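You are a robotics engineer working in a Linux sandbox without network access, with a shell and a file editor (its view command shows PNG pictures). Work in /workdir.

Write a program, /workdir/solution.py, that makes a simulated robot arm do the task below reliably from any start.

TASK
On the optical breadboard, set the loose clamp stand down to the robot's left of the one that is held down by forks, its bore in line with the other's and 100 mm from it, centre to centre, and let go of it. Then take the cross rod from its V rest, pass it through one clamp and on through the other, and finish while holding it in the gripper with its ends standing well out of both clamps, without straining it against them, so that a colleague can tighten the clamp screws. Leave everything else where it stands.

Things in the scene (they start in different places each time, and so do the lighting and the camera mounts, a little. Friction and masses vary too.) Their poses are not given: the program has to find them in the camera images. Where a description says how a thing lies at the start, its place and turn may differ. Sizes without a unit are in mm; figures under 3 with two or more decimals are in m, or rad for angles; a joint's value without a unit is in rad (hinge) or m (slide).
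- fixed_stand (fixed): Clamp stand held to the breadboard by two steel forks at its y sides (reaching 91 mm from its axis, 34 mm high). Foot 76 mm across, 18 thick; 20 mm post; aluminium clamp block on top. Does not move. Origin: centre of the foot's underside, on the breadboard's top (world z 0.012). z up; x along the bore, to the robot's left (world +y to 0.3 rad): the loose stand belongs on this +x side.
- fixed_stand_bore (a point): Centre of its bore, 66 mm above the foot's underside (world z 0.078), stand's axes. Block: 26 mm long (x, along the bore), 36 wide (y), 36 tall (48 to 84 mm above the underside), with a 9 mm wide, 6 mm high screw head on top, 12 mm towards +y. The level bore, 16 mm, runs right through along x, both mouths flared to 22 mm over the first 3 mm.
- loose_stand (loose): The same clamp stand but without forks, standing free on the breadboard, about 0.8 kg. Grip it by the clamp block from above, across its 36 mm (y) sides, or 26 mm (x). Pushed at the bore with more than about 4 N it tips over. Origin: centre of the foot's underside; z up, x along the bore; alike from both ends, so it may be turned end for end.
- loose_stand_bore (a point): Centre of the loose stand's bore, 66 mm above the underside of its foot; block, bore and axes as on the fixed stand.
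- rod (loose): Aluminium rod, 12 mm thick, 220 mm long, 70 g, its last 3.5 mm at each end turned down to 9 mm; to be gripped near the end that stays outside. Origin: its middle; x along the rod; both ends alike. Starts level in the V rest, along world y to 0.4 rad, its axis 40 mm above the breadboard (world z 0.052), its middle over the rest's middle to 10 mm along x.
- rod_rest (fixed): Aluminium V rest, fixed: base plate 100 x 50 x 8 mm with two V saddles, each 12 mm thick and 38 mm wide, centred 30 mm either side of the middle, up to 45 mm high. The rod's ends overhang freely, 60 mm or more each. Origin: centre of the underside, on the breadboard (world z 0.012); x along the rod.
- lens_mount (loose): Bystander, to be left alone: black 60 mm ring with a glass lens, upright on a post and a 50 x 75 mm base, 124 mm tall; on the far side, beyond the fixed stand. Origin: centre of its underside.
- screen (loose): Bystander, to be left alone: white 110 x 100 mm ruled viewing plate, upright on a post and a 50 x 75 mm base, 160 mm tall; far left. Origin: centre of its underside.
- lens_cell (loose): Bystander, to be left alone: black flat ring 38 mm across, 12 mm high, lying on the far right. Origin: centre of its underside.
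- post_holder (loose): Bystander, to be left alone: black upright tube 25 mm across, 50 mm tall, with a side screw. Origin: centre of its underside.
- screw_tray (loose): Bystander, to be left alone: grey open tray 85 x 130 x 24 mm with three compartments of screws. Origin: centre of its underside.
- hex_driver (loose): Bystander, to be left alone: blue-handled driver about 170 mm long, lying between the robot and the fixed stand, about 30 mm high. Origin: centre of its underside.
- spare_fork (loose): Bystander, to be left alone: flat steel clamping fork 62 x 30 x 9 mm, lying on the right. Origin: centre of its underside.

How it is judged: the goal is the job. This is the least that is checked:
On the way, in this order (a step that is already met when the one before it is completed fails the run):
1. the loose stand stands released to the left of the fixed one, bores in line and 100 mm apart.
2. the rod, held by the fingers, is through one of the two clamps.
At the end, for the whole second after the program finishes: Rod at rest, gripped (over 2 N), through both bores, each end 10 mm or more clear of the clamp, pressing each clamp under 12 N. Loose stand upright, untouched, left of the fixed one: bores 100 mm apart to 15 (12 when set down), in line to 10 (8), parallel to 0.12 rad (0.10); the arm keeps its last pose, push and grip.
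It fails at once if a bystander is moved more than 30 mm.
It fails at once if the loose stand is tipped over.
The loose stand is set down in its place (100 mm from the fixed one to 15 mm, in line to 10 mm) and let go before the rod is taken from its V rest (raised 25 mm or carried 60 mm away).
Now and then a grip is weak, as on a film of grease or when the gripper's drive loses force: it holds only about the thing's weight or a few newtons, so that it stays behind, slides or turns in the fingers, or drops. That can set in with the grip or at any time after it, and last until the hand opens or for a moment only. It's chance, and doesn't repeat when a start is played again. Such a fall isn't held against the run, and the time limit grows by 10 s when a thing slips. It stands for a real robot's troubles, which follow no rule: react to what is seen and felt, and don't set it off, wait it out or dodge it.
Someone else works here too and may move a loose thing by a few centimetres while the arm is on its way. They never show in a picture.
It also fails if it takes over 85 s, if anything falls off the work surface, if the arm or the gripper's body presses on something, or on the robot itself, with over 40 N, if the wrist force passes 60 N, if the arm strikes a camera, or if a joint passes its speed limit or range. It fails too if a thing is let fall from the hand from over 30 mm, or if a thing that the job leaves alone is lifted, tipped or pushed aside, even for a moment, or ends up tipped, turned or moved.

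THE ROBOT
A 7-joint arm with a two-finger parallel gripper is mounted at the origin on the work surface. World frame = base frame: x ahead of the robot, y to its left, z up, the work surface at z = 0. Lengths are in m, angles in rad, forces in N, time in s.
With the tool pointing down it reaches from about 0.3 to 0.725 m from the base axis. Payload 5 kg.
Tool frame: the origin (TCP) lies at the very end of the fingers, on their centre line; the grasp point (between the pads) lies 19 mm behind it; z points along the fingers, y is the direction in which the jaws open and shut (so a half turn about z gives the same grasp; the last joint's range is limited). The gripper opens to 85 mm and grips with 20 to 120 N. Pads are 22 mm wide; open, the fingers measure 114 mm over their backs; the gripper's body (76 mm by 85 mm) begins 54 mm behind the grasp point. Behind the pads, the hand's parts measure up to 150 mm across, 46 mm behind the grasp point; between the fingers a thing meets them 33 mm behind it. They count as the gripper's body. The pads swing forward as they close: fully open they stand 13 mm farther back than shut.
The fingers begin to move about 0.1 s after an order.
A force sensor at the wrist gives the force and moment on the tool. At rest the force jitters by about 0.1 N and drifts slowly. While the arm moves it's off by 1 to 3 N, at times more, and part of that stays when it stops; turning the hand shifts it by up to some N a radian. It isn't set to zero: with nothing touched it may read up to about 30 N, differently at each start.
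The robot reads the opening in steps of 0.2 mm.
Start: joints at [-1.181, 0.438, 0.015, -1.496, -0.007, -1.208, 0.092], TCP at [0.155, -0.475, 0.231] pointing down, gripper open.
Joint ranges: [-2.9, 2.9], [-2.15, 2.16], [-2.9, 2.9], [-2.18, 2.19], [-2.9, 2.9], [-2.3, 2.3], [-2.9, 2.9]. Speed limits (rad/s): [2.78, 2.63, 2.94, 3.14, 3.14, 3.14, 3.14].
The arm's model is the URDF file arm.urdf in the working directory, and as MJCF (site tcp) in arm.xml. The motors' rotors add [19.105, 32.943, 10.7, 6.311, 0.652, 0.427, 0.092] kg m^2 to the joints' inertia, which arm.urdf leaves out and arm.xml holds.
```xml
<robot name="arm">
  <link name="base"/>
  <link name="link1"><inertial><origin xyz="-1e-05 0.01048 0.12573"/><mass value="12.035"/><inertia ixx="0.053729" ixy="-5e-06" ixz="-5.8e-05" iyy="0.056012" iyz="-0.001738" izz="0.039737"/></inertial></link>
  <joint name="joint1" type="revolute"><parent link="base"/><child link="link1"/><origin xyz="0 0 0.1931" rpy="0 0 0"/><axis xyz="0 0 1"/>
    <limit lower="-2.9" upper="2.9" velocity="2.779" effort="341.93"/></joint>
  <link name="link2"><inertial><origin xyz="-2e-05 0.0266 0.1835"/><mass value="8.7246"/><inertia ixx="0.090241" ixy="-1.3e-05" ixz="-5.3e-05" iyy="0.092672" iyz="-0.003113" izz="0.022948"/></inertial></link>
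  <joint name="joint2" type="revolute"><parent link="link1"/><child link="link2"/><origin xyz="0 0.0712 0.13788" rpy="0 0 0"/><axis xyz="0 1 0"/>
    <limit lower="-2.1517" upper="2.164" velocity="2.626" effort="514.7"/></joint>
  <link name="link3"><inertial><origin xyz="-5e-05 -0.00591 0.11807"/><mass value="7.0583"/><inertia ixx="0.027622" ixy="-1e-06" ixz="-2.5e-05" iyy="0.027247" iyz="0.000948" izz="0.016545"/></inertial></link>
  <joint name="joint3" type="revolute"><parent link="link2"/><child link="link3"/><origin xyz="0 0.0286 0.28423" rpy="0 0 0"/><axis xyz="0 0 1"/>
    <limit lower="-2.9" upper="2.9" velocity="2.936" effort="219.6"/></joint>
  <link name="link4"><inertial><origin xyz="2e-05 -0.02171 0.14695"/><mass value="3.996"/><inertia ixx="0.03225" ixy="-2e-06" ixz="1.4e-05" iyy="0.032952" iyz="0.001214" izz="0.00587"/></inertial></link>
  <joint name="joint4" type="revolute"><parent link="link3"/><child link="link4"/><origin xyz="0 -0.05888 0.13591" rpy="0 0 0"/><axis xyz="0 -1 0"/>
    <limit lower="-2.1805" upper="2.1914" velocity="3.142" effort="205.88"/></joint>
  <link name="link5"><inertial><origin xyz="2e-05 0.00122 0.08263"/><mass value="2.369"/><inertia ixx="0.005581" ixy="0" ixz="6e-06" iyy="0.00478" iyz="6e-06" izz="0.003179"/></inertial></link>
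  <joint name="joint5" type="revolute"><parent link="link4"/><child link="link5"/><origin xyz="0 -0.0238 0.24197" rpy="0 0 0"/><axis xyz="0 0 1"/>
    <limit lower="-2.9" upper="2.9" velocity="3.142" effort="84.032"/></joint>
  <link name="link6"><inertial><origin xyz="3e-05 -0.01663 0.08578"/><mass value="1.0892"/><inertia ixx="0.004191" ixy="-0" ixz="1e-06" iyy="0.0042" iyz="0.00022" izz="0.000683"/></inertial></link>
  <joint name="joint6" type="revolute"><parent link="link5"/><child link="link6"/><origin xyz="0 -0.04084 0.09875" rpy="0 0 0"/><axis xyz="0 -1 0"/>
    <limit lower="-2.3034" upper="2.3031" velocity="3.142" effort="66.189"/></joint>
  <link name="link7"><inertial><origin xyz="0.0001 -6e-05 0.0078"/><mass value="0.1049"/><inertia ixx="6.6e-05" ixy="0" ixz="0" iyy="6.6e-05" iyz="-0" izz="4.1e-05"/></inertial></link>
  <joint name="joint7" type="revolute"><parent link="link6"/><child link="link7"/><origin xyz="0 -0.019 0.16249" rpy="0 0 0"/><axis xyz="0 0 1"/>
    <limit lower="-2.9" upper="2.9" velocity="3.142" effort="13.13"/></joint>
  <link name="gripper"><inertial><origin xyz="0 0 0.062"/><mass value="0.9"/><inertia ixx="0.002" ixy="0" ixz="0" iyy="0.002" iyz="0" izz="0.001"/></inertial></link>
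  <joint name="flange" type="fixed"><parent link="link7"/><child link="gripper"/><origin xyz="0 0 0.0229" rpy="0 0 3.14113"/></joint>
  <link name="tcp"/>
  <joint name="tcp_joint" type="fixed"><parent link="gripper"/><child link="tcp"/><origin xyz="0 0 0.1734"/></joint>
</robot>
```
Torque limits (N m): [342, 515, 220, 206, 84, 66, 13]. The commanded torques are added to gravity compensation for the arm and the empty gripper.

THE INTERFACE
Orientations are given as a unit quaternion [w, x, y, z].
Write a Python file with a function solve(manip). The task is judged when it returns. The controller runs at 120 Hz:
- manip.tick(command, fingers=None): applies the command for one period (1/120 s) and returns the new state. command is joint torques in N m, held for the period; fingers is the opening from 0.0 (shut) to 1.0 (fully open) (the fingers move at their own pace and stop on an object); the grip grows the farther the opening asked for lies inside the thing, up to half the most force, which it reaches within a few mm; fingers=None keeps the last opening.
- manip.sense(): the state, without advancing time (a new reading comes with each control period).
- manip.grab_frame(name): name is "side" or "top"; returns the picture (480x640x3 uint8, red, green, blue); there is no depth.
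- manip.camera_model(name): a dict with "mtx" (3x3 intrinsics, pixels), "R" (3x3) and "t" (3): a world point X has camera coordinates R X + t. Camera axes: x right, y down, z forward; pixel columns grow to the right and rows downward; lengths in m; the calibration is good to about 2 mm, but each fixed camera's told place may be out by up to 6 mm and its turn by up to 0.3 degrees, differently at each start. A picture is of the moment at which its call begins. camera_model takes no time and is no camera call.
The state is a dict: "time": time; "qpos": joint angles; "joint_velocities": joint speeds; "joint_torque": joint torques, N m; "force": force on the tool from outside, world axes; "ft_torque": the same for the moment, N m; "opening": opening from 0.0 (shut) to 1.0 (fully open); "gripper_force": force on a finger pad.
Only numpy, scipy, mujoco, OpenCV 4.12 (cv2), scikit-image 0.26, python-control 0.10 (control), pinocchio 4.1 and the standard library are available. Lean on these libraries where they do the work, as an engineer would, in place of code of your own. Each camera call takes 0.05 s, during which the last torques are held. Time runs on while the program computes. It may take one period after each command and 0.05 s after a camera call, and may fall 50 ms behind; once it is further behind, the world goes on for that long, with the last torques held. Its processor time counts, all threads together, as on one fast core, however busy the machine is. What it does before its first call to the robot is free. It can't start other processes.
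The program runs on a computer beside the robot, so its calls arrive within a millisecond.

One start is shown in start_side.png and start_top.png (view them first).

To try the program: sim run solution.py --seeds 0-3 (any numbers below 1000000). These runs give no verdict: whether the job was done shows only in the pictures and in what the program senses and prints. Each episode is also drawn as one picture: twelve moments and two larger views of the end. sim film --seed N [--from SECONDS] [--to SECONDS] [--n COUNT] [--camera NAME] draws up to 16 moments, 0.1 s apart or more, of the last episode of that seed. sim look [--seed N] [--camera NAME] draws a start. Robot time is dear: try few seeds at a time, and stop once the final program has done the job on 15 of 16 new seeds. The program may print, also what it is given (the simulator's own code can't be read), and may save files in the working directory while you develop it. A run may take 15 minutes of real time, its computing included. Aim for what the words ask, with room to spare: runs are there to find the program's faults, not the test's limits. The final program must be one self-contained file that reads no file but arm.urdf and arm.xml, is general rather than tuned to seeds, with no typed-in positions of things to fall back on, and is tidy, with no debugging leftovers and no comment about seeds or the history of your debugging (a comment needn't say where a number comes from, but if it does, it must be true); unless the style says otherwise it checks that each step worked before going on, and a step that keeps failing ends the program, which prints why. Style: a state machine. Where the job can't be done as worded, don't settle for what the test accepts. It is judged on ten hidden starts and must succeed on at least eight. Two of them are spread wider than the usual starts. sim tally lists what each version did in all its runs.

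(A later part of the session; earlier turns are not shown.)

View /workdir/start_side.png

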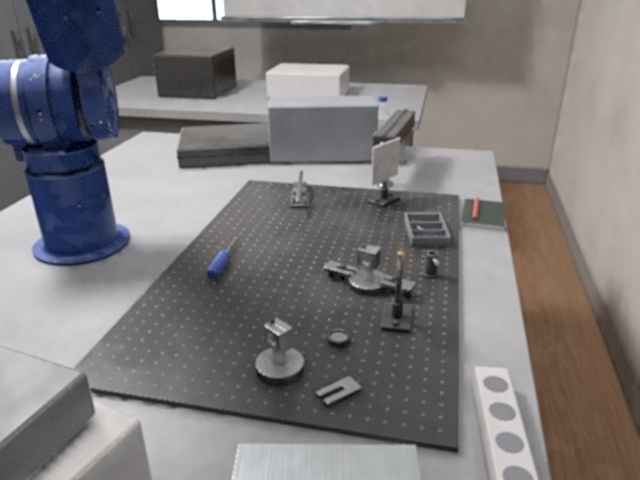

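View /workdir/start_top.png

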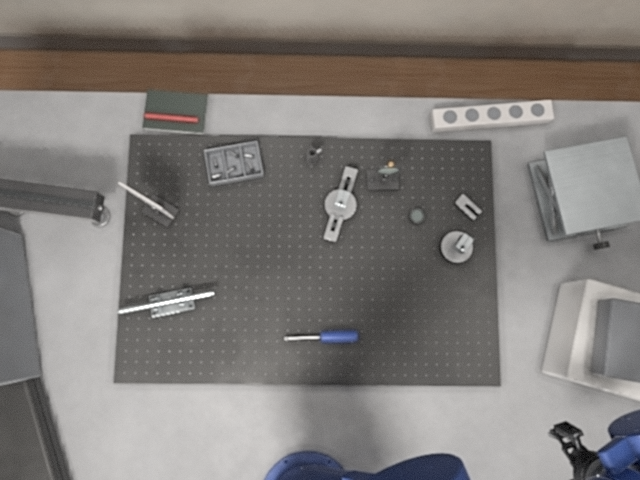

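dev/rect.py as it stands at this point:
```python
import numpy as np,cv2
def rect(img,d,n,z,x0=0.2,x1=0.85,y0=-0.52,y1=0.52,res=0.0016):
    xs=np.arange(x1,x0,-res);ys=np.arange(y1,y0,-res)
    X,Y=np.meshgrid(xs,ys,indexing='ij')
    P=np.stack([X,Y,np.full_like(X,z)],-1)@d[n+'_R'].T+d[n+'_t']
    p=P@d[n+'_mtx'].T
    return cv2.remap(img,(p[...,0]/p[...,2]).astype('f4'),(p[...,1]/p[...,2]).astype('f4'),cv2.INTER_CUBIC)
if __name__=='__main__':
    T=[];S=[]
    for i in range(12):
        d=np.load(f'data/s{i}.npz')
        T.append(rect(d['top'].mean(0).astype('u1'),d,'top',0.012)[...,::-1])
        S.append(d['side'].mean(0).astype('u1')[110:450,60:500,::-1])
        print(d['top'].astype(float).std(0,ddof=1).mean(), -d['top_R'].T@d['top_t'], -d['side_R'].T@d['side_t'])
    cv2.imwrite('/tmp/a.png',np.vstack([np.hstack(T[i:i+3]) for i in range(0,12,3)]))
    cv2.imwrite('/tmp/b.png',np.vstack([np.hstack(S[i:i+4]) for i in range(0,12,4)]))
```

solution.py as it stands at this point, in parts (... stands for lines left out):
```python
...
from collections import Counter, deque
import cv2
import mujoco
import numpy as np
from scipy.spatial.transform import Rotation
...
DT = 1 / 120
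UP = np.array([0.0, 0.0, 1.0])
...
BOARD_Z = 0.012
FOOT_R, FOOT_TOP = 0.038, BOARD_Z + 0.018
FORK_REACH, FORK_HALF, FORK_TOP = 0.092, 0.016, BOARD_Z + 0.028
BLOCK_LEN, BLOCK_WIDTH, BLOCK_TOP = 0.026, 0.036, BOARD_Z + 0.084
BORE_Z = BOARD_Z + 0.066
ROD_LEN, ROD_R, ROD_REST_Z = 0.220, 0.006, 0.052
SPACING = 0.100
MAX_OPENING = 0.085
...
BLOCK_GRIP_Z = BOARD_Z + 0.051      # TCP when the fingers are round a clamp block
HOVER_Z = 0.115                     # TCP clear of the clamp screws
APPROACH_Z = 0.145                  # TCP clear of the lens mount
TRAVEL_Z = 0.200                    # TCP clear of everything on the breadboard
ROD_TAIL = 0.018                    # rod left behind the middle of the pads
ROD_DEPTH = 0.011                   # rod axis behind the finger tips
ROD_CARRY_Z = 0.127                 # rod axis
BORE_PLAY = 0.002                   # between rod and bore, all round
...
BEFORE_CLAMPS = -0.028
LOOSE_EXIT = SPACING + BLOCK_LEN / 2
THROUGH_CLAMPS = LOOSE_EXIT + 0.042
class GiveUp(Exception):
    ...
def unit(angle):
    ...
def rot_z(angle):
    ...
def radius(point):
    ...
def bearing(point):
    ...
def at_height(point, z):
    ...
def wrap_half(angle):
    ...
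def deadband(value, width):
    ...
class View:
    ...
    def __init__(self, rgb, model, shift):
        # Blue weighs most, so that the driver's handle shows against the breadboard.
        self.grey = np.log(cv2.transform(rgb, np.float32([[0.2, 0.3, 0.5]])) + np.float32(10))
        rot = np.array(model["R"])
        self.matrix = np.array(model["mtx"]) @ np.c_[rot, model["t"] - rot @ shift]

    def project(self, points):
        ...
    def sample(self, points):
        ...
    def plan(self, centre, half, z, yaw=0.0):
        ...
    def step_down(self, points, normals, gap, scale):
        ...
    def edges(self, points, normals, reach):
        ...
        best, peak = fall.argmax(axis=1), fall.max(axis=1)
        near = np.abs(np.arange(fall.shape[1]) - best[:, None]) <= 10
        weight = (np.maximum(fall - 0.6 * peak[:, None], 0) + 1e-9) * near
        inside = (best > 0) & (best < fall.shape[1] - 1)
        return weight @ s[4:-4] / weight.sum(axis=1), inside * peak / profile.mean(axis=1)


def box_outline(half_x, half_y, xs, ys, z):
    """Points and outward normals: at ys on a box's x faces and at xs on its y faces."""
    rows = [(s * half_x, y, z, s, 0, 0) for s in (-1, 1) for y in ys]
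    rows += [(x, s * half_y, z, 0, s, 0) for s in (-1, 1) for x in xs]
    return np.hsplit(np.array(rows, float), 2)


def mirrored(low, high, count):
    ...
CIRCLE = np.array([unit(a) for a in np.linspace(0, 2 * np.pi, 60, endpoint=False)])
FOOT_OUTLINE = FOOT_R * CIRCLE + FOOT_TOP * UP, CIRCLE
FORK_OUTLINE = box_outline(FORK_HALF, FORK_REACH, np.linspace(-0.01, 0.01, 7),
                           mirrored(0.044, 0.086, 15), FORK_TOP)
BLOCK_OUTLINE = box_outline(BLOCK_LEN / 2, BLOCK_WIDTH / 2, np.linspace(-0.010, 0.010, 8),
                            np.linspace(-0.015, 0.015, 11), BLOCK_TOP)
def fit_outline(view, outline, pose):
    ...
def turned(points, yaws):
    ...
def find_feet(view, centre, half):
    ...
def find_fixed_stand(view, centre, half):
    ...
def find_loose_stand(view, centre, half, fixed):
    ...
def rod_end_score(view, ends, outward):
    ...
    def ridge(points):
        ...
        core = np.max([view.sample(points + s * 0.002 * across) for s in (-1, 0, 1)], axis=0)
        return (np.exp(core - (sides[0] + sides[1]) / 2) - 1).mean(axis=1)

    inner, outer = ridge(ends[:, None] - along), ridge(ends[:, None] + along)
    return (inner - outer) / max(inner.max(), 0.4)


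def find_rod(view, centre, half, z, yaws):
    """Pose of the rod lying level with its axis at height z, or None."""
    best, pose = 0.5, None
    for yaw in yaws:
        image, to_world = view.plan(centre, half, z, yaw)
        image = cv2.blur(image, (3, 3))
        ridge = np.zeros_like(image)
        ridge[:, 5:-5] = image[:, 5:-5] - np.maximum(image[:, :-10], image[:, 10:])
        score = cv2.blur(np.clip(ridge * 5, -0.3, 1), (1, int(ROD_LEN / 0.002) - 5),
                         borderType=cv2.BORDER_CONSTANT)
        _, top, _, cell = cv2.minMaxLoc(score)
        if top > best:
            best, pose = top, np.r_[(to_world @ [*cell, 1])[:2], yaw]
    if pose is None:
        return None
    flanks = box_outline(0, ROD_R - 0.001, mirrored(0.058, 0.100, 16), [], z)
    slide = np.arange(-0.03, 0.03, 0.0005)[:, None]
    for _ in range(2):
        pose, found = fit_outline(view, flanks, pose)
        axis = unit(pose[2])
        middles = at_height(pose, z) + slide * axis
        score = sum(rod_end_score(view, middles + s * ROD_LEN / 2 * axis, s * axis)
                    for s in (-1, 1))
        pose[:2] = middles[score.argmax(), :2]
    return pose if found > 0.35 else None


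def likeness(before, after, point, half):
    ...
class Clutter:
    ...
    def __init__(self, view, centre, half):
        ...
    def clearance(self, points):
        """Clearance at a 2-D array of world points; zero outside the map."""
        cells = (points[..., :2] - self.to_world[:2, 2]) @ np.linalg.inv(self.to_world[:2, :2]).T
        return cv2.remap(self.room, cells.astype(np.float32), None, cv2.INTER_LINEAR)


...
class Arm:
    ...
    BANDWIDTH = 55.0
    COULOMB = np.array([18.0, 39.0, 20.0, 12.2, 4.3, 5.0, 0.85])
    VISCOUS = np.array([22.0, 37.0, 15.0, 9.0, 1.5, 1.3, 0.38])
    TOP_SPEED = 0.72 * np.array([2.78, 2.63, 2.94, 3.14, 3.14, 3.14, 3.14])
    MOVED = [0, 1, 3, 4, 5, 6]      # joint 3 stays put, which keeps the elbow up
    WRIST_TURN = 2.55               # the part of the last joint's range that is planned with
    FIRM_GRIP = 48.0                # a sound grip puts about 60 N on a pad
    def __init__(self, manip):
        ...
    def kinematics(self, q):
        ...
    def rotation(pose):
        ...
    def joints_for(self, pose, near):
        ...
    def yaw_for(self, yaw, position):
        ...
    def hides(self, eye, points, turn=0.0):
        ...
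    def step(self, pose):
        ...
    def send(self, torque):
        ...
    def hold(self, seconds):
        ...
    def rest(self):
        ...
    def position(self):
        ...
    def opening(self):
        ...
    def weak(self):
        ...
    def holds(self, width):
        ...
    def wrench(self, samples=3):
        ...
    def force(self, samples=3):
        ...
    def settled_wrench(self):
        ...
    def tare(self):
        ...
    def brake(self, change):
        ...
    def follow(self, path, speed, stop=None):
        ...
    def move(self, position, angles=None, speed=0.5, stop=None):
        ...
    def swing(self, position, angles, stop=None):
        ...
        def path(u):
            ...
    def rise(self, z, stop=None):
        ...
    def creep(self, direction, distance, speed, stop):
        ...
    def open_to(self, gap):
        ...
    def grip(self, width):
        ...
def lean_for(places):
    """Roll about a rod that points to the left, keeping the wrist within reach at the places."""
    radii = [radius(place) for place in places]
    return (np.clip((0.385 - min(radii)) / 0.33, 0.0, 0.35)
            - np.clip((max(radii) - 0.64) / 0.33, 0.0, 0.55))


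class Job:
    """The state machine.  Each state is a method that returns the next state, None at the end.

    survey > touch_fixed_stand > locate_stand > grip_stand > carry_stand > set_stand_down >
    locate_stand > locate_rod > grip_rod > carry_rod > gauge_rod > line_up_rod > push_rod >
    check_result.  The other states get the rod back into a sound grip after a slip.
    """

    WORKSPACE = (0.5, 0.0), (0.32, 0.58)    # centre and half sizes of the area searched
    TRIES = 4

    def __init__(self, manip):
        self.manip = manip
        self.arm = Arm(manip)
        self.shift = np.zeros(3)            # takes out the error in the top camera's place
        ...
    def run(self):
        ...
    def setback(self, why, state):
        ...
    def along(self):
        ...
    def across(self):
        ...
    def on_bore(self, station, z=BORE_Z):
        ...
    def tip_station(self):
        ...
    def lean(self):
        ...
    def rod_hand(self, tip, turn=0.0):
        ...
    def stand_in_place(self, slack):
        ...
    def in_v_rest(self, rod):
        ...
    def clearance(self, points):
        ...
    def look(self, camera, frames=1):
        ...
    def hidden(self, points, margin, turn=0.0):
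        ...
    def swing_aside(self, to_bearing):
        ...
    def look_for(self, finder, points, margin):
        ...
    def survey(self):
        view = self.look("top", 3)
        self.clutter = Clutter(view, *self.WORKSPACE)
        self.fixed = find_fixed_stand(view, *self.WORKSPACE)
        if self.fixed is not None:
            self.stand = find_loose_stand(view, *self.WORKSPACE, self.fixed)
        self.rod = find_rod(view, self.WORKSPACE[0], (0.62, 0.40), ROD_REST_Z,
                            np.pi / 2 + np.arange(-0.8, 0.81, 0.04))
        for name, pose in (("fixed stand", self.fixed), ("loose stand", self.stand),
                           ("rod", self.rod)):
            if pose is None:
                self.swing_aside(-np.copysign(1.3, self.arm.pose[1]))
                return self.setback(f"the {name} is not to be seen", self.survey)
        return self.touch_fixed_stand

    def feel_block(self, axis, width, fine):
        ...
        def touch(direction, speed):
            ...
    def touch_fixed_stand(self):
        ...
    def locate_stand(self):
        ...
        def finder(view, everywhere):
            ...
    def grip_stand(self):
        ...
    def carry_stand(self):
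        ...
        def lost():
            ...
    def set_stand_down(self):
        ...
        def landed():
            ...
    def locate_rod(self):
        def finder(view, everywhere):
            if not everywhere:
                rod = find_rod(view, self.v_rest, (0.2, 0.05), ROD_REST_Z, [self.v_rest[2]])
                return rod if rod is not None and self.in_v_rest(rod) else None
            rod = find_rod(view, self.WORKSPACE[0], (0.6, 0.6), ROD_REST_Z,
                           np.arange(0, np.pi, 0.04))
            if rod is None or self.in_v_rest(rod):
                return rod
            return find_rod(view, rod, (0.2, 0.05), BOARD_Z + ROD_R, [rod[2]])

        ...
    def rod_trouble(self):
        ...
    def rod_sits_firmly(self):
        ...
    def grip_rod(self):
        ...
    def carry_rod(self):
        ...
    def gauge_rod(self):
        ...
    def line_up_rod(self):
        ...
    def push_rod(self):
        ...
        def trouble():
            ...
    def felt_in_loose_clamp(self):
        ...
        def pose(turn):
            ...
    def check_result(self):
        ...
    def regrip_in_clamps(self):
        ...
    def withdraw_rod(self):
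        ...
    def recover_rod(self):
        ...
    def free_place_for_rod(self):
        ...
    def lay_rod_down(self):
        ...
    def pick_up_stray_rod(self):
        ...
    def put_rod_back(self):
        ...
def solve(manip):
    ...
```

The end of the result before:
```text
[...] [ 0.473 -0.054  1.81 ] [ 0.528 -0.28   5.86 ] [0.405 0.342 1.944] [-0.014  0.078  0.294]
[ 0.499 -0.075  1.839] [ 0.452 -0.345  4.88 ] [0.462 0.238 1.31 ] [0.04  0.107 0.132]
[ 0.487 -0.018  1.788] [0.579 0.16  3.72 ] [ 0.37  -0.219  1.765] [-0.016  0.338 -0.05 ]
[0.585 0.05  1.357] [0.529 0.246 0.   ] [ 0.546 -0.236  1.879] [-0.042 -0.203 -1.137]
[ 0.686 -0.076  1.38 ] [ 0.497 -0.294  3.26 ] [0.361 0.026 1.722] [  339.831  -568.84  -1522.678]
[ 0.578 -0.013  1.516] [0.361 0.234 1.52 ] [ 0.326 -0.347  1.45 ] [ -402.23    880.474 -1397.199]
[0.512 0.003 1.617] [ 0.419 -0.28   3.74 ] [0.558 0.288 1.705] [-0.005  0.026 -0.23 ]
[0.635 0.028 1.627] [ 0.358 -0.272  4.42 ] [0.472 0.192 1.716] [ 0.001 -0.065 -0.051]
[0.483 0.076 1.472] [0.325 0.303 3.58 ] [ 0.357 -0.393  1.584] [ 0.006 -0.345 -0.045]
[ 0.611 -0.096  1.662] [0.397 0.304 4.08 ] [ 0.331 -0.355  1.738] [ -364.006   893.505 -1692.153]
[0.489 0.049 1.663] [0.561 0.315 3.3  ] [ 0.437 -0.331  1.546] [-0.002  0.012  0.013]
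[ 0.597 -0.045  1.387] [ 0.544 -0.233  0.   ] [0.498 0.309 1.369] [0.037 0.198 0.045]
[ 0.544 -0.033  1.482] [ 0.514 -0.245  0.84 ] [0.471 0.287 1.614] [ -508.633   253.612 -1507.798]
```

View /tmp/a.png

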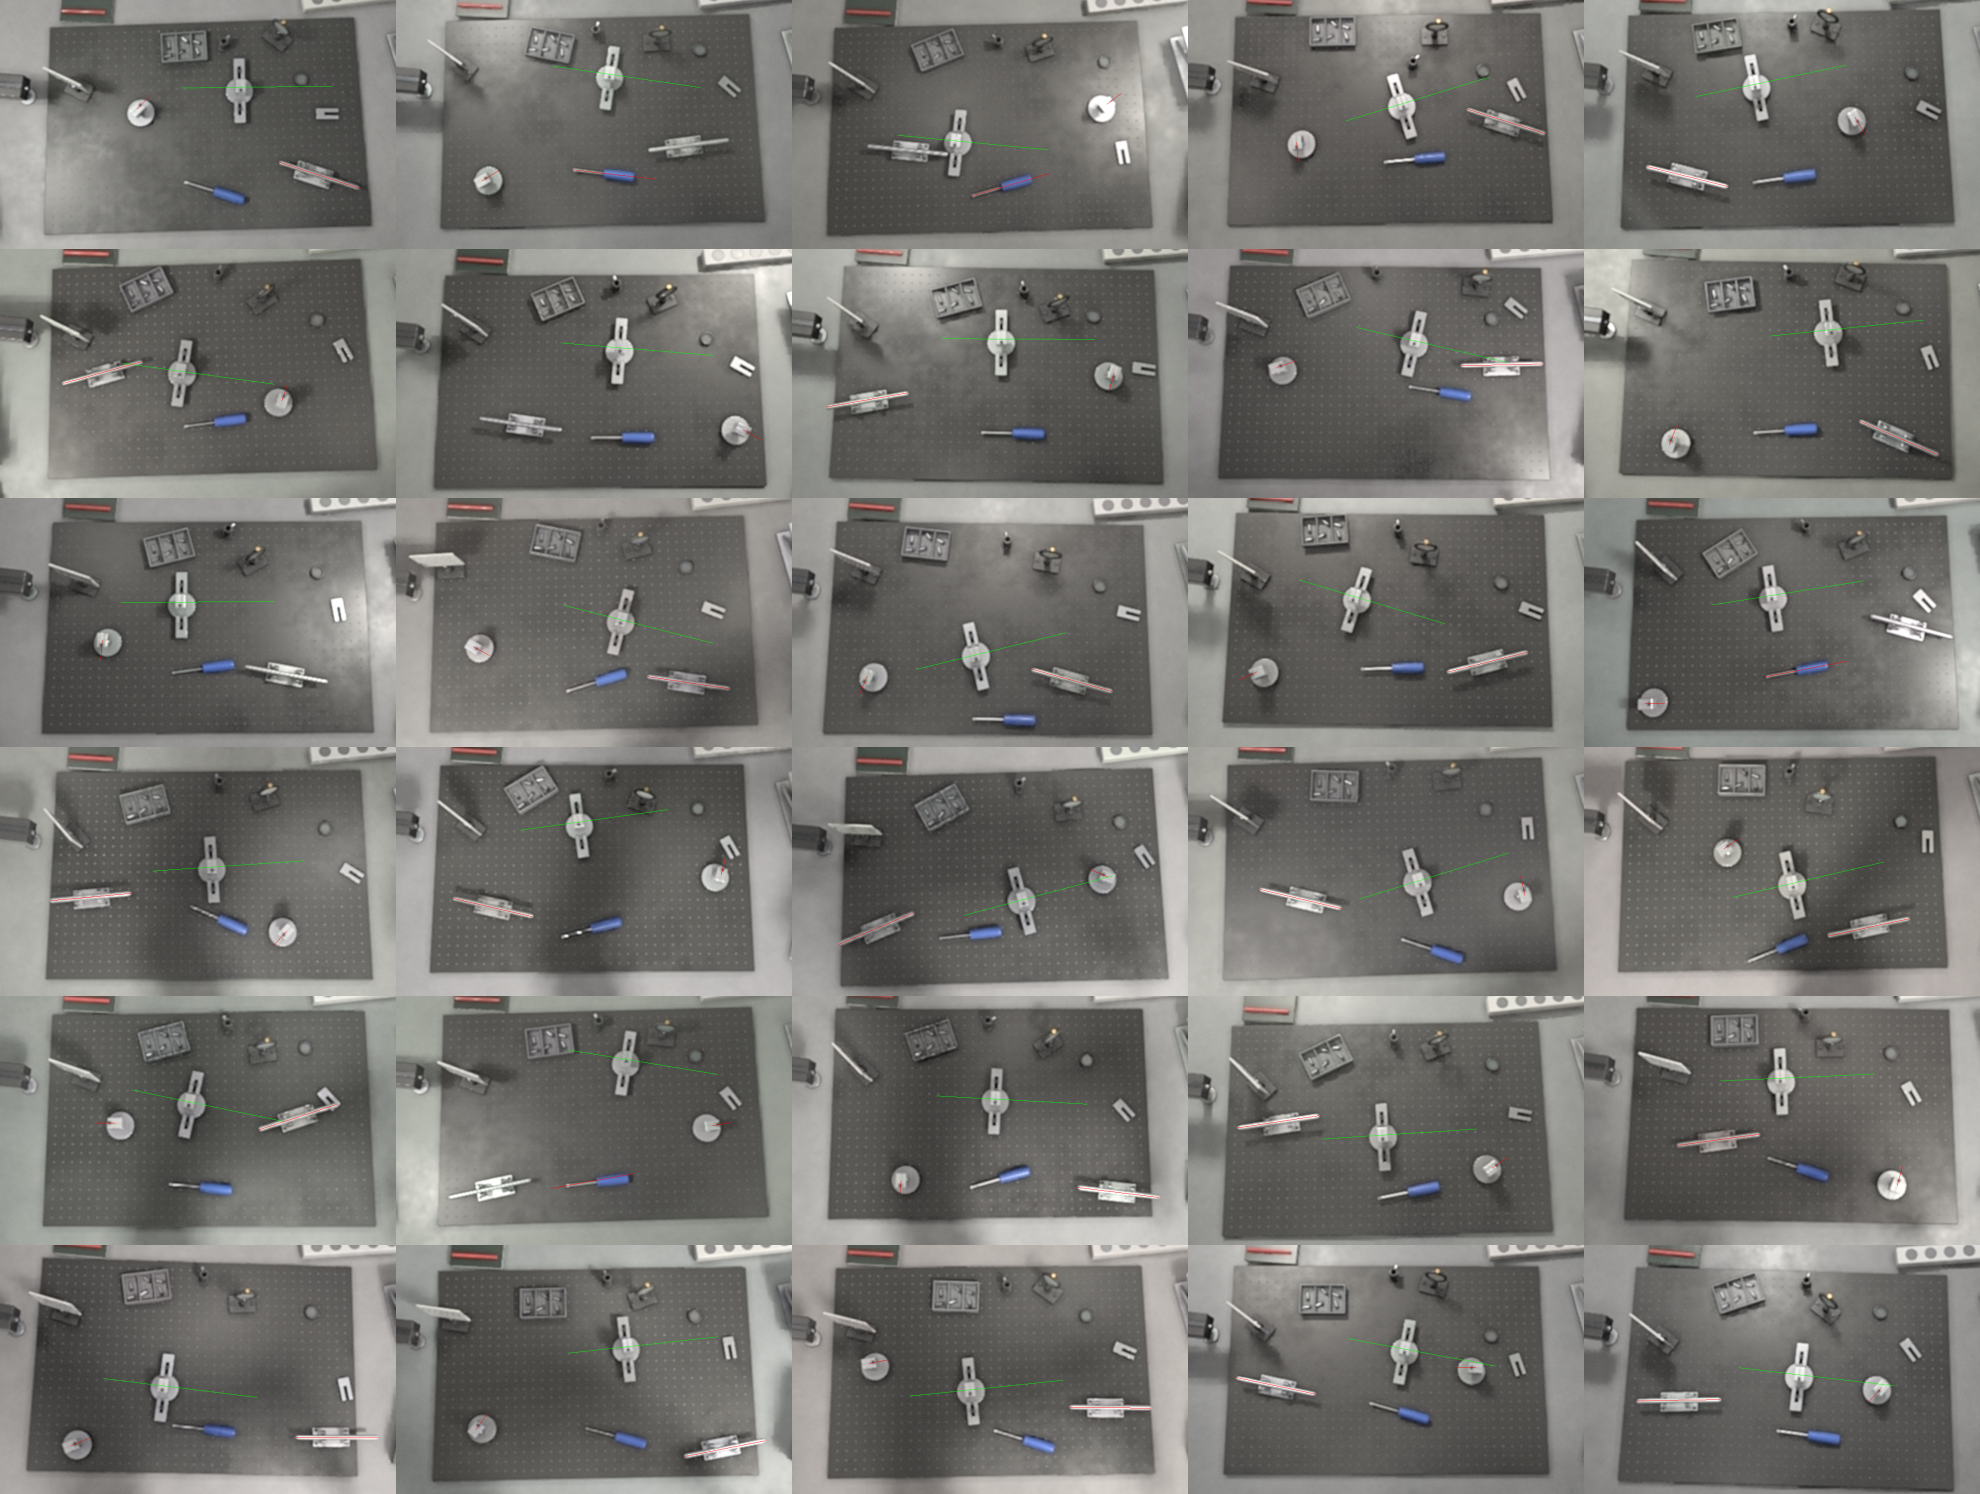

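```bash
cd /workdir; cat > dev/z2.py <<'E'
import sys,time,glob; sys.path.insert(0,'/workdir');sys.path.insert(0,'/workdir/dev')
from solution import *
from rect import rect
fs=sorted(glob.glob('data/c_*.npz'))
T=[];S=[]
for i in (1,2,6,10,14,21,16,5,3):
    d=np.load(fs[i]);print(i,fs[i])
    T.append(rect(d['top'].mean(0).astype('u1'),d,'top',0.04,x0=.3,x1=.85,y0=-.46,y1=.46,res=.0014)[...,::-1])
    if i in(2,16,5,3):S.append(cv2.resize(d['side'].mean(0).astype('u1')[130:360,200:500,::-1],None,fx=3,fy=3,interpolation=cv2.INTER_CUBIC))
cv2.imwrite('/tmp/a.png',np.vstack([np.hstack(T[i:i+3]) for i in range(0,9,3)]))
cv2.imwrite('/tmp/b.png',np.vstack([np.hstack(S[:2]),np.hstack(S[2:])]))
E
python dev/z2.py; ls -tr data/c_*
```

View /tmp/a.png

View /tmp/b.png

```text
1 data/c_102149831.npz
2 data/c_102780178.npz
6 data/c_107784756.npz
10 data/c_108400741.npz
14 data/c_109553706.npz
21 data/c_111825311.npz
16 data/c_109978440.npz
5 data/c_107384004.npz
3 data/c_102974989.npz
data/c_114029905.npz
data/c_111208658.npz
data/c_102780178.npz
data/c_108589696.npz
data/c_107853819.npz
data/c_109978440.npz
data/c_102111284.npz
data/c_107931706.npz
data/c_99466201.npz
data/c_114742829.npz
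data/c_116962867.npz
data/c_108400741.npz
data/c_109424410.npz
data/c_108056399.npz
data/c_109808905.npz
data/c_106032107.npz
data/c_111194201.npz
data/c_107784756.npz
data/c_107384004.npz
data/c_111500502.npz
data/c_118036662.npz
data/c_112843216.npz
data/c_102149831.npz
data/c_99338183.npz
data/c_109553706.npz
data/c_111825311.npz
data/c_108656956.npz
data/c_102974989.npz
data/c_112830542.npz
data/c_110660616.npz
```

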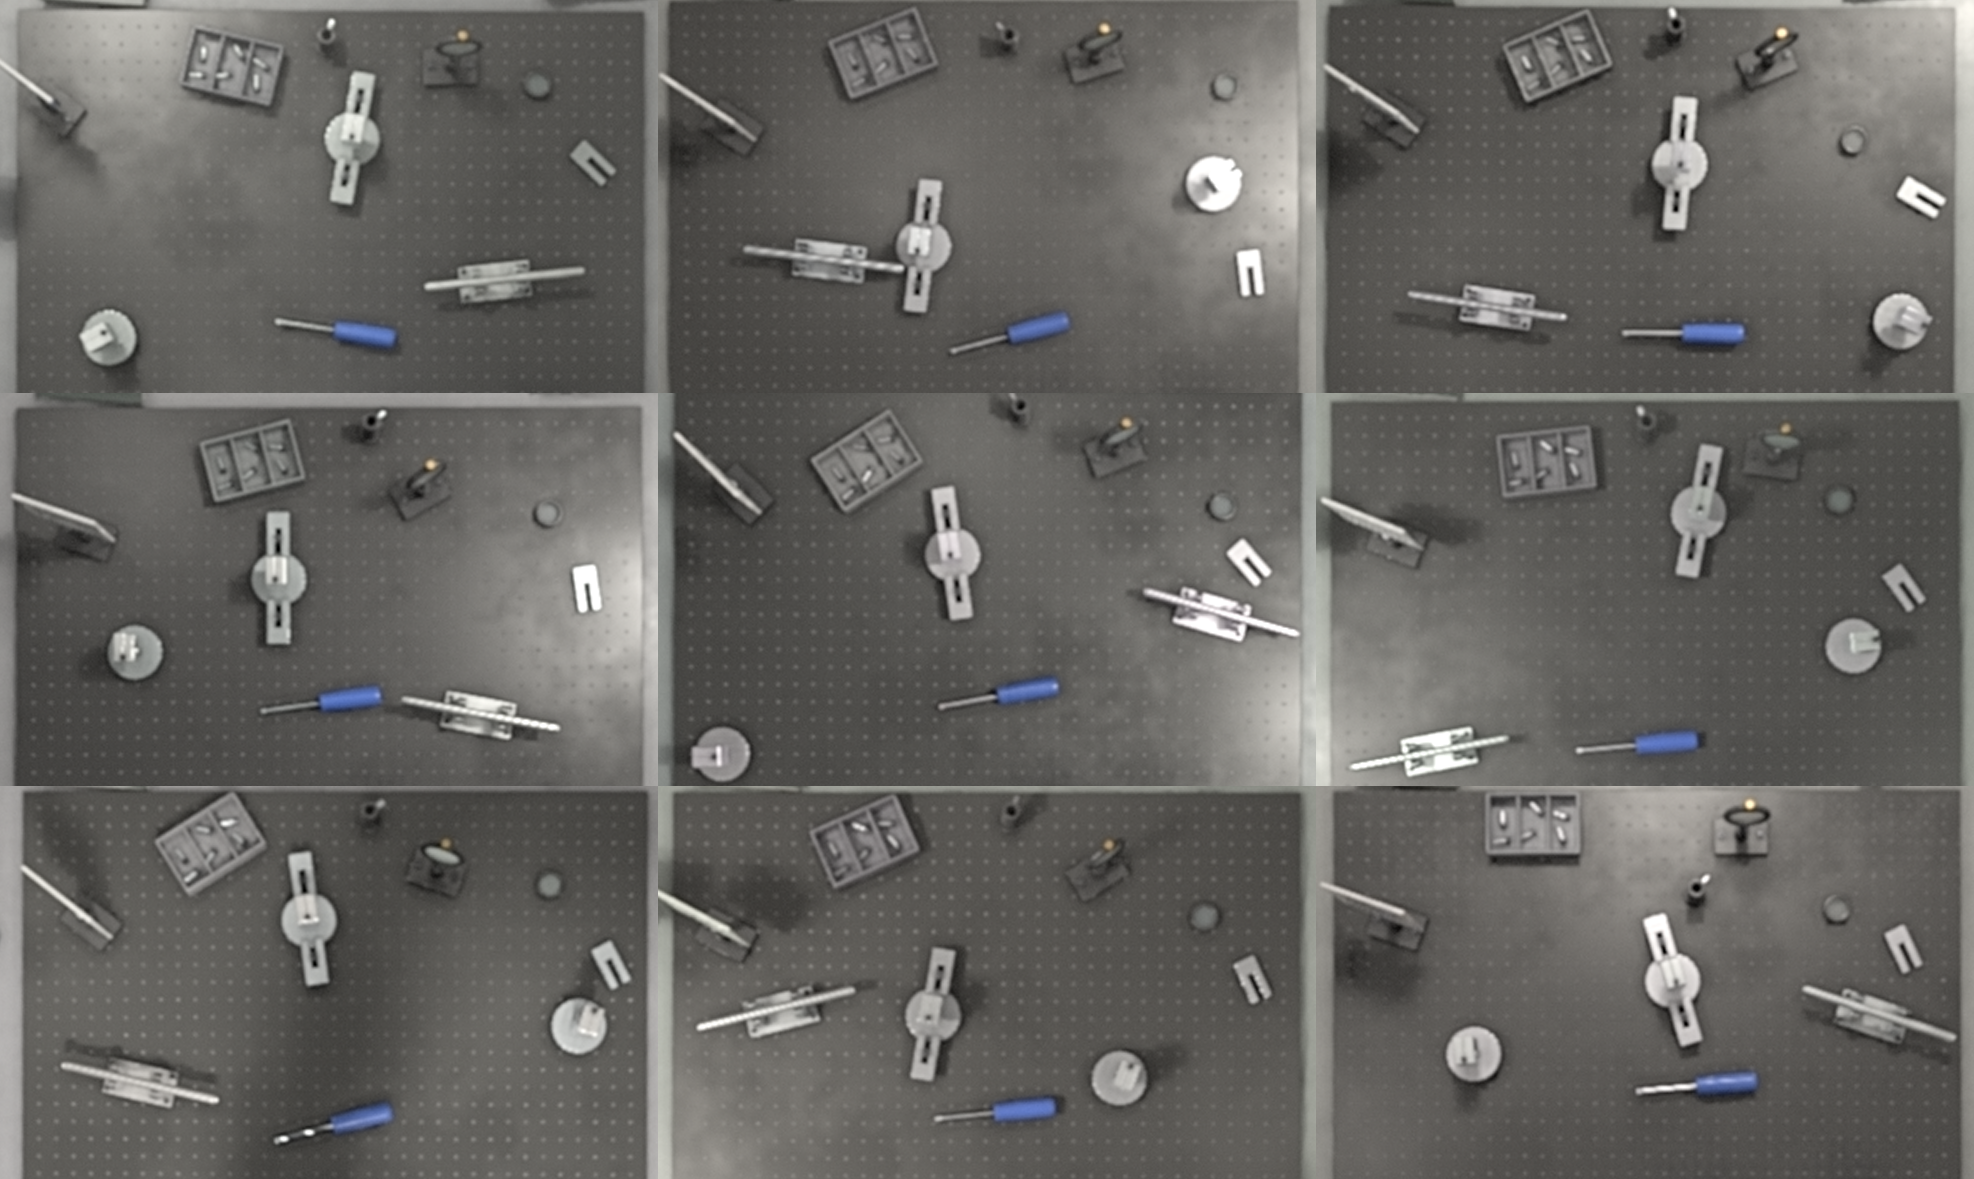

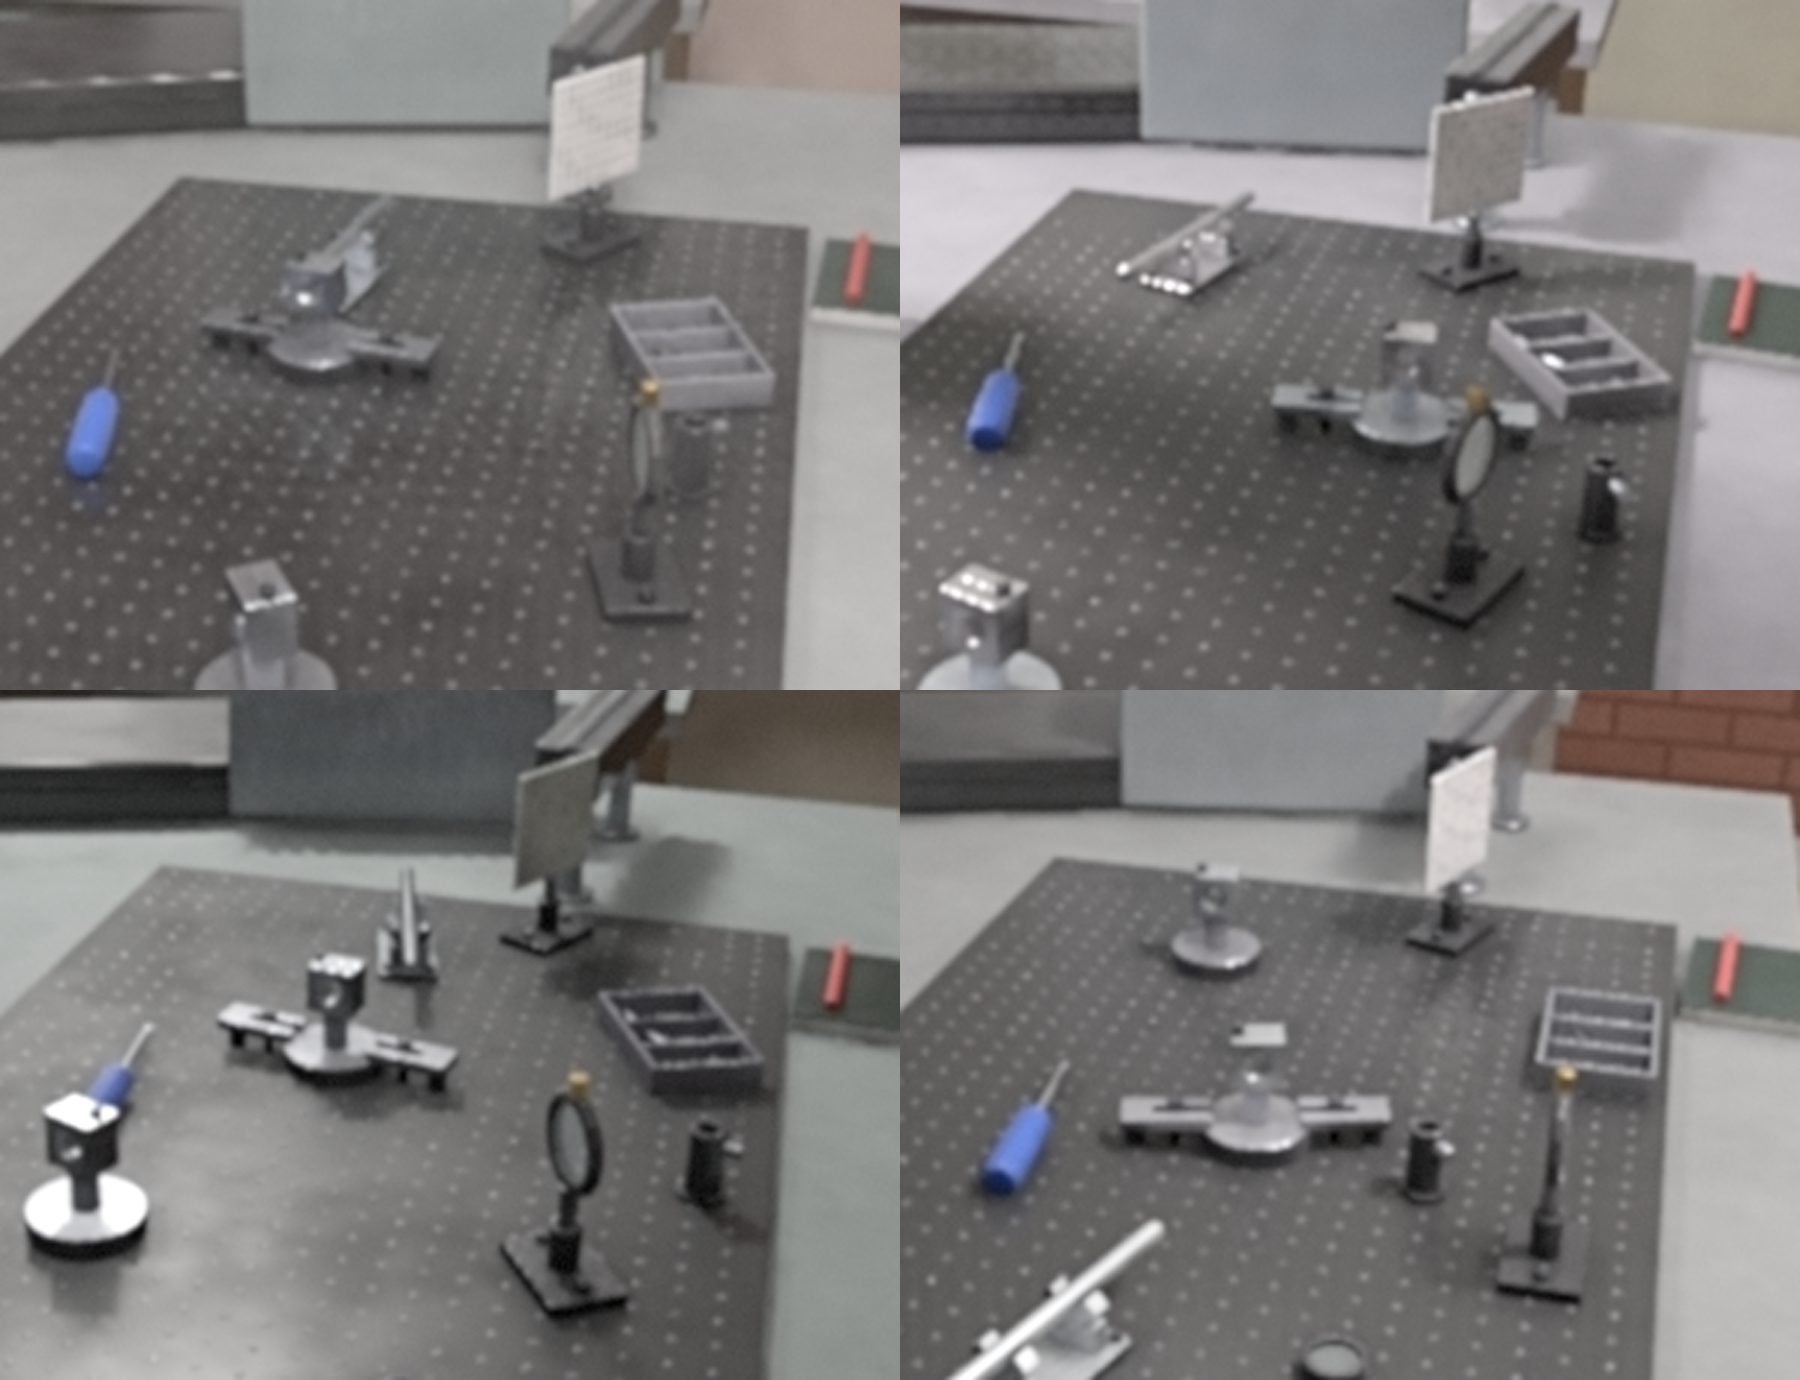

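```bash
cd /workdir; python - <<'E'
s=open('solution.py').read()
def rep(a,b,n=1):
    global s
    assert s.count(a)==n,a
    s=s.replace(a,b)
rep('''        # Blue weighs most, so that the driver's handle shows against the breadboard.
        self.grey = np.log(cv2.transform(rgb, np.float32([[0.2, 0.3, 0.5]])) + np.float32(10))
''','''        # Strong blue counts as dark: neither the driver's handle nor the arm passes for metal.
        red, green, blue = cv2.split(rgb)
        grey = (red + green + blue) / 3 - np.maximum(blue - red - 20, 0)
        self.grey = np.log(np.maximum(grey, 10) + 10)
''')
a=s.index('def find_rod(');b=s.index('    flanks = box_outline')
s=s[:a]+'''def rod_scores(image):
    """How much each cell of a plan looks like the middle of a rod that runs along the rows:
    a thin bright line at both ends, bright between them (rod or V rest), nothing beyond."""
    image = cv2.blur(image, (3, 3))

    def ridge(half_width, length):
        flanks = np.maximum(np.roll(image, half_width, 1), np.roll(image, -half_width, 1))
        return cv2.blur(np.clip(5 * (image - flanks), -0.3, 1), (1, length))

    thin = ridge(5, 25)
    ends = np.roll(thin, 41, 0), np.roll(thin, -41, 0)
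    beyond = np.maximum(np.roll(thin, 70, 0), np.roll(thin, -70, 0)).clip(0)
    return (0.15 * np.maximum(*ends) + 0.55 * np.minimum(*ends) + 0.3 * ridge(16, 55)
            - 0.3 * beyond)


def find_rod(view, centre, half, z, yaws):
    """Pose of the rod, level with its axis at height z and its middle in the area, or None."""
    best, pose = 0.5, None
    for yaw in yaws:
        c, s = abs(np.cos(yaw)), abs(np.sin(yaw))
        size = c * half[0] + s * half[1] + 0.17, s * half[0] + c * half[1] + 0.04
        image, to_world = view.plan(centre, size, z, yaw)
        corners = centre[:2] + np.array(half) * [(-1, -1), (-1, 1), (1, 1), (1, -1)]
        area = cv2.fillConvexPoly(np.zeros(image.shape, np.uint8),
                                  np.int32(to_cells(corners, to_world)), 1)
        _, top, _, cell = cv2.minMaxLoc(rod_scores(image), area)
        if top > best:
            best, pose = top, np.r_[(to_world @ [*cell, 1])[:2], yaw]
    if pose is None:
        return None
'''+s[b:]
rep('''def box_outline(''','''def to_cells(points, to_world):
    """(column, row) of world points in a plan."""
    return (points[..., :2] - to_world[:2, 2]) @ np.linalg.inv(to_world[:2, :2]).T


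def box_outline(''')
rep('''        cells = (points[..., :2] - self.to_world[:2, 2]) @ np.linalg.inv(self.to_world[:2, :2]).T
        return cv2.remap(self.room, cells.astype(np.float32), None, cv2.INTER_LINEAR)
''','''        cells = to_cells(points, self.to_world).astype(np.float32)
        return cv2.remap(self.room, cells, None, cv2.INTER_LINEAR)
''')
rep('''    WORKSPACE = (0.5, 0.0), (0.32, 0.58)    # centre and half sizes of the area searched
''','''    WORKSPACE = (0.5, 0.0), (0.3, 0.52)     # centre and half sizes of the area searched
''')
rep('''        self.rod = find_rod(view, self.WORKSPACE[0], (0.62, 0.40), ROD_REST_Z,
                            np.pi / 2 + np.arange(-0.8, 0.81, 0.04))
''','''        self.rod = find_rod(view, *self.WORKSPACE, ROD_REST_Z,
                            np.pi / 2 + np.arange(-0.8, 0.81, 0.04))
''')
rep("find_rod(view, self.v_rest, (0.2, 0.05), ROD_REST_Z","find_rod(view, self.v_rest, (0.04, 0.04), ROD_REST_Z")
rep('''            rod = find_rod(view, self.WORKSPACE[0], (0.6, 0.6), ROD_REST_Z,
                           np.arange(0, np.pi, 0.04))
''','''            rod = find_rod(view, *self.WORKSPACE, ROD_REST_Z, np.arange(0, np.pi, 0.04))
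''')
rep("find_rod(view, rod, (0.2, 0.05), BOARD_Z","find_rod(view, rod, (0.04, 0.04), BOARD_Z")
open('solution.py','w').write(s)
E
cat > dev/vt3.py <<'E'
import sys,time,glob,pickle; sys.path.insert(0,'/workdir')
import solution as S
from solution import *
np.set_printoptions(precision=3,suppress=True,linewidth=200)
def tops(v):
    c=[]
    for yaw in np.arange(0,np.pi,.04):
        im,W=v.plan((.5,0),(.75,.75),.052,yaw);sc=rod_scores(im)
        yy,xx=np.mgrid[:im.shape[0],:im.shape[1]];X=W[0,0]*xx+W[0,1]*yy+W[0,2];Y=W[1,0]*xx+W[1,1]*yy+W[1,2]
        sc[(abs(X-.5)>.3)|(abs(Y)>.52)]=-1
        for _ in range(2):
            _,t,_,k=cv2.minMaxLoc(sc);c.append((t,(W@[*k,1])[:2]));cv2.circle(sc,k,25,-1,-1)
    c.sort(key=lambda x:-x[0]);return round(c[0][0],2),next((round(t,2),p) for t,p in c if np.linalg.norm(p-c[0][1])>.05)
def one(a):
    f=a
    d=np.load(f)
    v=View(d['top'].astype('f4').mean(0),dict(mtx=d['top_mtx'],R=d['top_R'],t=d['top_t']),np.zeros(3))
    F=find_fixed_stand(v,*Job.WORKSPACE);L=find_loose_stand(v,*Job.WORKSPACE,F);t=time.time()
    R=find_rod(v,*Job.WORKSPACE,ROD_REST_Z,np.pi/2+np.arange(-.8,.81,.04));t=time.time()-t
    R2=find_rod(v,R,(.04,.04),ROD_REST_Z,[R[2]]) if R is not None else None
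    return (f[5:-4],F,L,R,(R2-R)*1e3 if R2 is not None else None,tops(v),round(t,1))
from multiprocessing import Pool
with Pool(4) as p:
    for r in p.map(one,sorted(glob.glob('data/c_*.npz'))+sorted(glob.glob('data/s*.npz'))): print(*r)
E
python dev/vt3.py
```

```text
c_102111284 [ 0.639 -0.108  1.546] [0.586 0.172 3.9  ] [ 0.396 -0.31   1.223] [-0.009  0.003 -0.157] (1.0, (0.57, array([0.684, 0.381]))) 1.4
c_102149831 [ 0.658 -0.033  1.396] [0.378 0.311 3.66 ] [ 0.46  -0.244  1.673] [0.008 0.001 0.021] (0.99, (0.49, array([ 0.658, -0.023]))) 1.3
c_102780178 [0.507 0.09  1.451] [ 0.595 -0.319  3.76 ] [0.487 0.227 1.446] [ 0.007 -0.001 -0.083] (0.98, (0.62, array([0.697, 0.389]))) 1.3
c_102974989 [ 0.579 -0.039  1.859] [0.476 0.242 1.68 ] [ 0.531 -0.325  1.253] [ 0.001 -0.     0.017] (1.0, (0.57, array([ 0.433, -0.068]))) 1.4
c_106032107 [0.629 0.08  1.763] [ 0.532 -0.18   2.08 ] [0.389 0.263 1.312] [-0.011  0.003 -0.11 ] (1.0, (0.52, array([0.375, 0.077]))) 1.2
c_107384004 [0.531 0.076 1.398] [ 0.442 -0.187  4.36 ] [0.537 0.293 1.811] [ 0.004  0.001 -0.14 ] (1.0, (0.65, array([0.661, 0.395]))) 1.2
c_107784756 [ 0.622 -0.049  1.481] [ 0.401 -0.361  2.62 ] [0.422 0.219 1.419] [-0.015  0.002 -0.013] (1.0, (0.66, array([0.399, 0.076]))) 1.2
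c_107853819 [ 0.636 -0.001  1.574] [ 0.546 -0.295  1.26 ] [0.472 0.356 1.752] [-0.    -0.    -0.013] (1.0, (0.46, array([0.634, 0.008]))) 1.4
c_107931706 [ 0.618 -0.077  1.349] [0.542 0.283 3.5  ] [ 0.56  -0.314  1.601] [ 0.001  0.    -0.028] (1.0, (0.58, array([0.693, 0.393]))) 1.4
c_108056399 [ 0.641 -0.119  1.695] [0.335 0.287 4.4  ] [ 0.359 -0.305  1.176] [-0.129 -0.488  0.609] (1.0, (0.45, array([ 0.675, -0.108]))) 1.2
c_108400741 [0.592 0.071 1.576] [0.488 0.274 1.54 ] [ 0.402 -0.21   1.384] [ 0.    -0.    -0.002] (1.0, (0.53, array([ 0.415, -0.04 ]))) 1.4
c_108589696 [ 0.544 -0.089  1.297] [0.48  0.302 2.6  ] [ 0.374 -0.265  1.402] [ 0.002 -0.     0.034] (1.0, (0.63, array([0.726, 0.418]))) 1.4
c_108656956 [0.466 0.04  1.815] [0.406 0.319 1.22 ] [ 0.401 -0.221  1.309] [-0.054  0.014 -0.612] (1.0, (0.59, array([ 0.301, -0.036]))) 1.4
c_109424410 [0.596 0.094 1.286] [0.392 0.342 0.44 ] [ 0.428 -0.263  1.825] [ 0.021  0.005 -0.183] (1.0, (0.57, array([0.412, 0.002]))) 1.4
c_109553706 [0.626 0.049 1.718] [0.344 0.374 3.14 ] [ 0.542 -0.326  1.294] [ 0.001 -0.    -0.002] (1.0, (0.61, array([0.732, 0.371]))) 1.3
c_109808905 [ 0.563 -0.008  1.635] [ 0.389 -0.201  0.78 ] [0.486 0.324 1.656] [-0.031  0.499  0.183] (1.0, (0.63, array([0.677, 0.409]))) 1.3
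c_109978440 [0.665 0.029 1.711] [ 0.516 -0.352  4.44 ] [0.434 0.262 1.341] [-0.002  0.    -0.019] (1.0, (0.64, array([0.684, 0.36 ]))) 1.3
c_110660616 [ 0.473 -0.054  1.81 ] [ 0.528 -0.28   5.86 ] [0.405 0.342 1.944] [ 0.011  0.004 -0.054] (1.0, (0.65, array([0.681, 0.403]))) 1.4
c_111194201 [ 0.499 -0.075  1.839] [ 0.452 -0.345  4.88 ] [0.462 0.238 1.31 ] [-0.     0.     0.026] (1.0, (0.55, array([0.705, 0.415]))) 1.4
c_111208658 [ 0.487 -0.018  1.788] [0.579 0.16  3.72 ] [ 0.37  -0.219  1.765] [0.002 0.    0.031] (1.0, (0.63, array([0.696, 0.401]))) 1.3
c_111500502 [0.585 0.05  1.357] [0.529 0.246 0.   ] [ 0.546 -0.236  1.878] [-0.074 -0.024 -0.767] (0.99, (0.62, array([0.68 , 0.373]))) 1.3
c_111825311 [ 0.686 -0.076  1.38 ] [ 0.497 -0.294  3.28 ] [0.347 0.3   1.759] [ 0.001  0.    -0.017] (1.0, (0.56, array([0.662, 0.375]))) 1.4
c_112830542 [ 0.578 -0.013  1.516] [0.361 0.234 1.52 ] [ 0.326 -0.347  1.45 ] [-0.001  0.     0.014] (1.0, (0.64, array([ 0.359, -0.022]))) 1.3
c_112843216 [0.512 0.003 1.617] [ 0.419 -0.28   3.74 ] [0.558 0.288 1.705] [0.005 0.001 0.057] (1.0, (0.58, array([ 0.364, -0.058]))) 1.3
c_114029905 [0.635 0.028 1.627] [ 0.358 -0.272  4.42 ] [0.472 0.192 1.716] [ 0.002  0.    -0.011] (1.0, (0.61, array([0.679, 0.345]))) 1.4
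c_114742829 [0.483 0.076 1.472] [0.325 0.303 3.58 ] [ 0.357 -0.392  1.584] [ 0.001  0.    -0.036] (1.0, (0.61, array([0.704, 0.376]))) 1.2
c_116962867 [ 0.611 -0.096  1.662] [0.397 0.304 4.08 ] [ 0.331 -0.355  1.738] [ 0.003  0.001 -0.019] (1.0, (0.57, array([0.72 , 0.406]))) 1.3
c_118036662 [0.489 0.049 1.663] [0.561 0.315 3.3  ] [ 0.437 -0.331  1.546] [ 0.005 -0.    -0.024] (1.0, (0.6, array([0.683, 0.382]))) 1.3
c_99338183 [ 0.597 -0.045  1.387] [ 0.544 -0.233  0.   ] [0.498 0.309 1.369] [-0.     0.    -0.001] (1.0, (0.48, array([ 0.597, -0.036]))) 1.3
c_99466201 [ 0.544 -0.033  1.482] [ 0.514 -0.245  0.84 ] [0.471 0.287 1.614] [-0.    -0.    -0.001] (1.0, (0.5, array([0.663, 0.379]))) 1.3
s0 [ 0.556 -0.087  1.278] [ 0.407 -0.346  1.36 ] [0.532 0.246 1.169] [ 0.005 -0.002  0.078] (1.0, (0.64, array([0.695, 0.386]))) 1.5
s1 [0.554 0.001 1.841] [ 0.524 -0.221  4.02 ] [0.458 0.353 1.599] [-0.003 -0.    -0.015] (1.0, (0.68, array([0.715, 0.43 ]))) 1.2
s10 [ 0.585 -0.077  1.358] [ 0.509 -0.18   4.04 ] [0.431 0.33  1.439] [ 0.003 -0.     0.083] (1.0, (0.65, array([0.701, 0.389]))) 1.3
s11 [ 0.443 -0.108  1.291] [0.332 0.337 0.58 ] [ 0.479 -0.284  1.58 ] [ 0.003 -0.     0.005] (1.0, (0.63, array([0.676, 0.397]))) 1.5
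s2 [0.537 0.026 1.325] [ 0.354 -0.314  4.56 ] [0.453 0.248 1.291] [-0.003  0.001 -0.029] (1.0, (0.73, array([0.414, 0.094]))) 1.3
s3 [ 0.464 -0.099  1.621] [ 0.405 -0.228  6.14 ] [0.433 0.261 1.58 ] [-0.001 -0.    -0.044] (1.0, (0.49, array([0.435, 0.306]))) 1.2
s4 [0.574 0.005 1.314] [ 0.466 -0.21   6.18 ] [0.413 0.252 1.547] [ 0.003 -0.     0.015] (1.0, (0.62, array([0.73 , 0.365]))) 1.3
s5 [0.474 0.148 1.437] [0.323 0.275 1.44 ] [ 0.483 -0.131  1.352] [ 0.009 -0.002  0.194] (1.0, (0.61, array([0.702, 0.386]))) 1.1
s6 [ 0.648 -0.109  1.499] [0.58  0.212 5.88 ] [ 0.435 -0.328  1.854] [0.016 0.005 0.07 ] (1.0, (0.6, array([0.709, 0.393]))) 1.5
s7 [0.5   0.028 1.41 ] [ 0.392 -0.366  4.12 ] [0.478 0.322 1.395] [ 0.005 -0.001 -0.045] (1.0, (0.52, array([0.722, 0.416]))) 1.5
s8 [0.523 0.023 1.741] [0.512 0.219 2.08 ] [ 0.326 -0.36   1.372] [ 0.003 -0.001 -0.019] (1.0, (0.65, array([0.698, 0.391]))) 1.1
s9 [ 0.63  -0.054  1.733] [0.524 0.358 3.94 ] [ 0.431 -0.256  1.219] [ 0.001 -0.001  0.022] (1.0, (0.6, array([0.711, 0.416]))) 1.6
```

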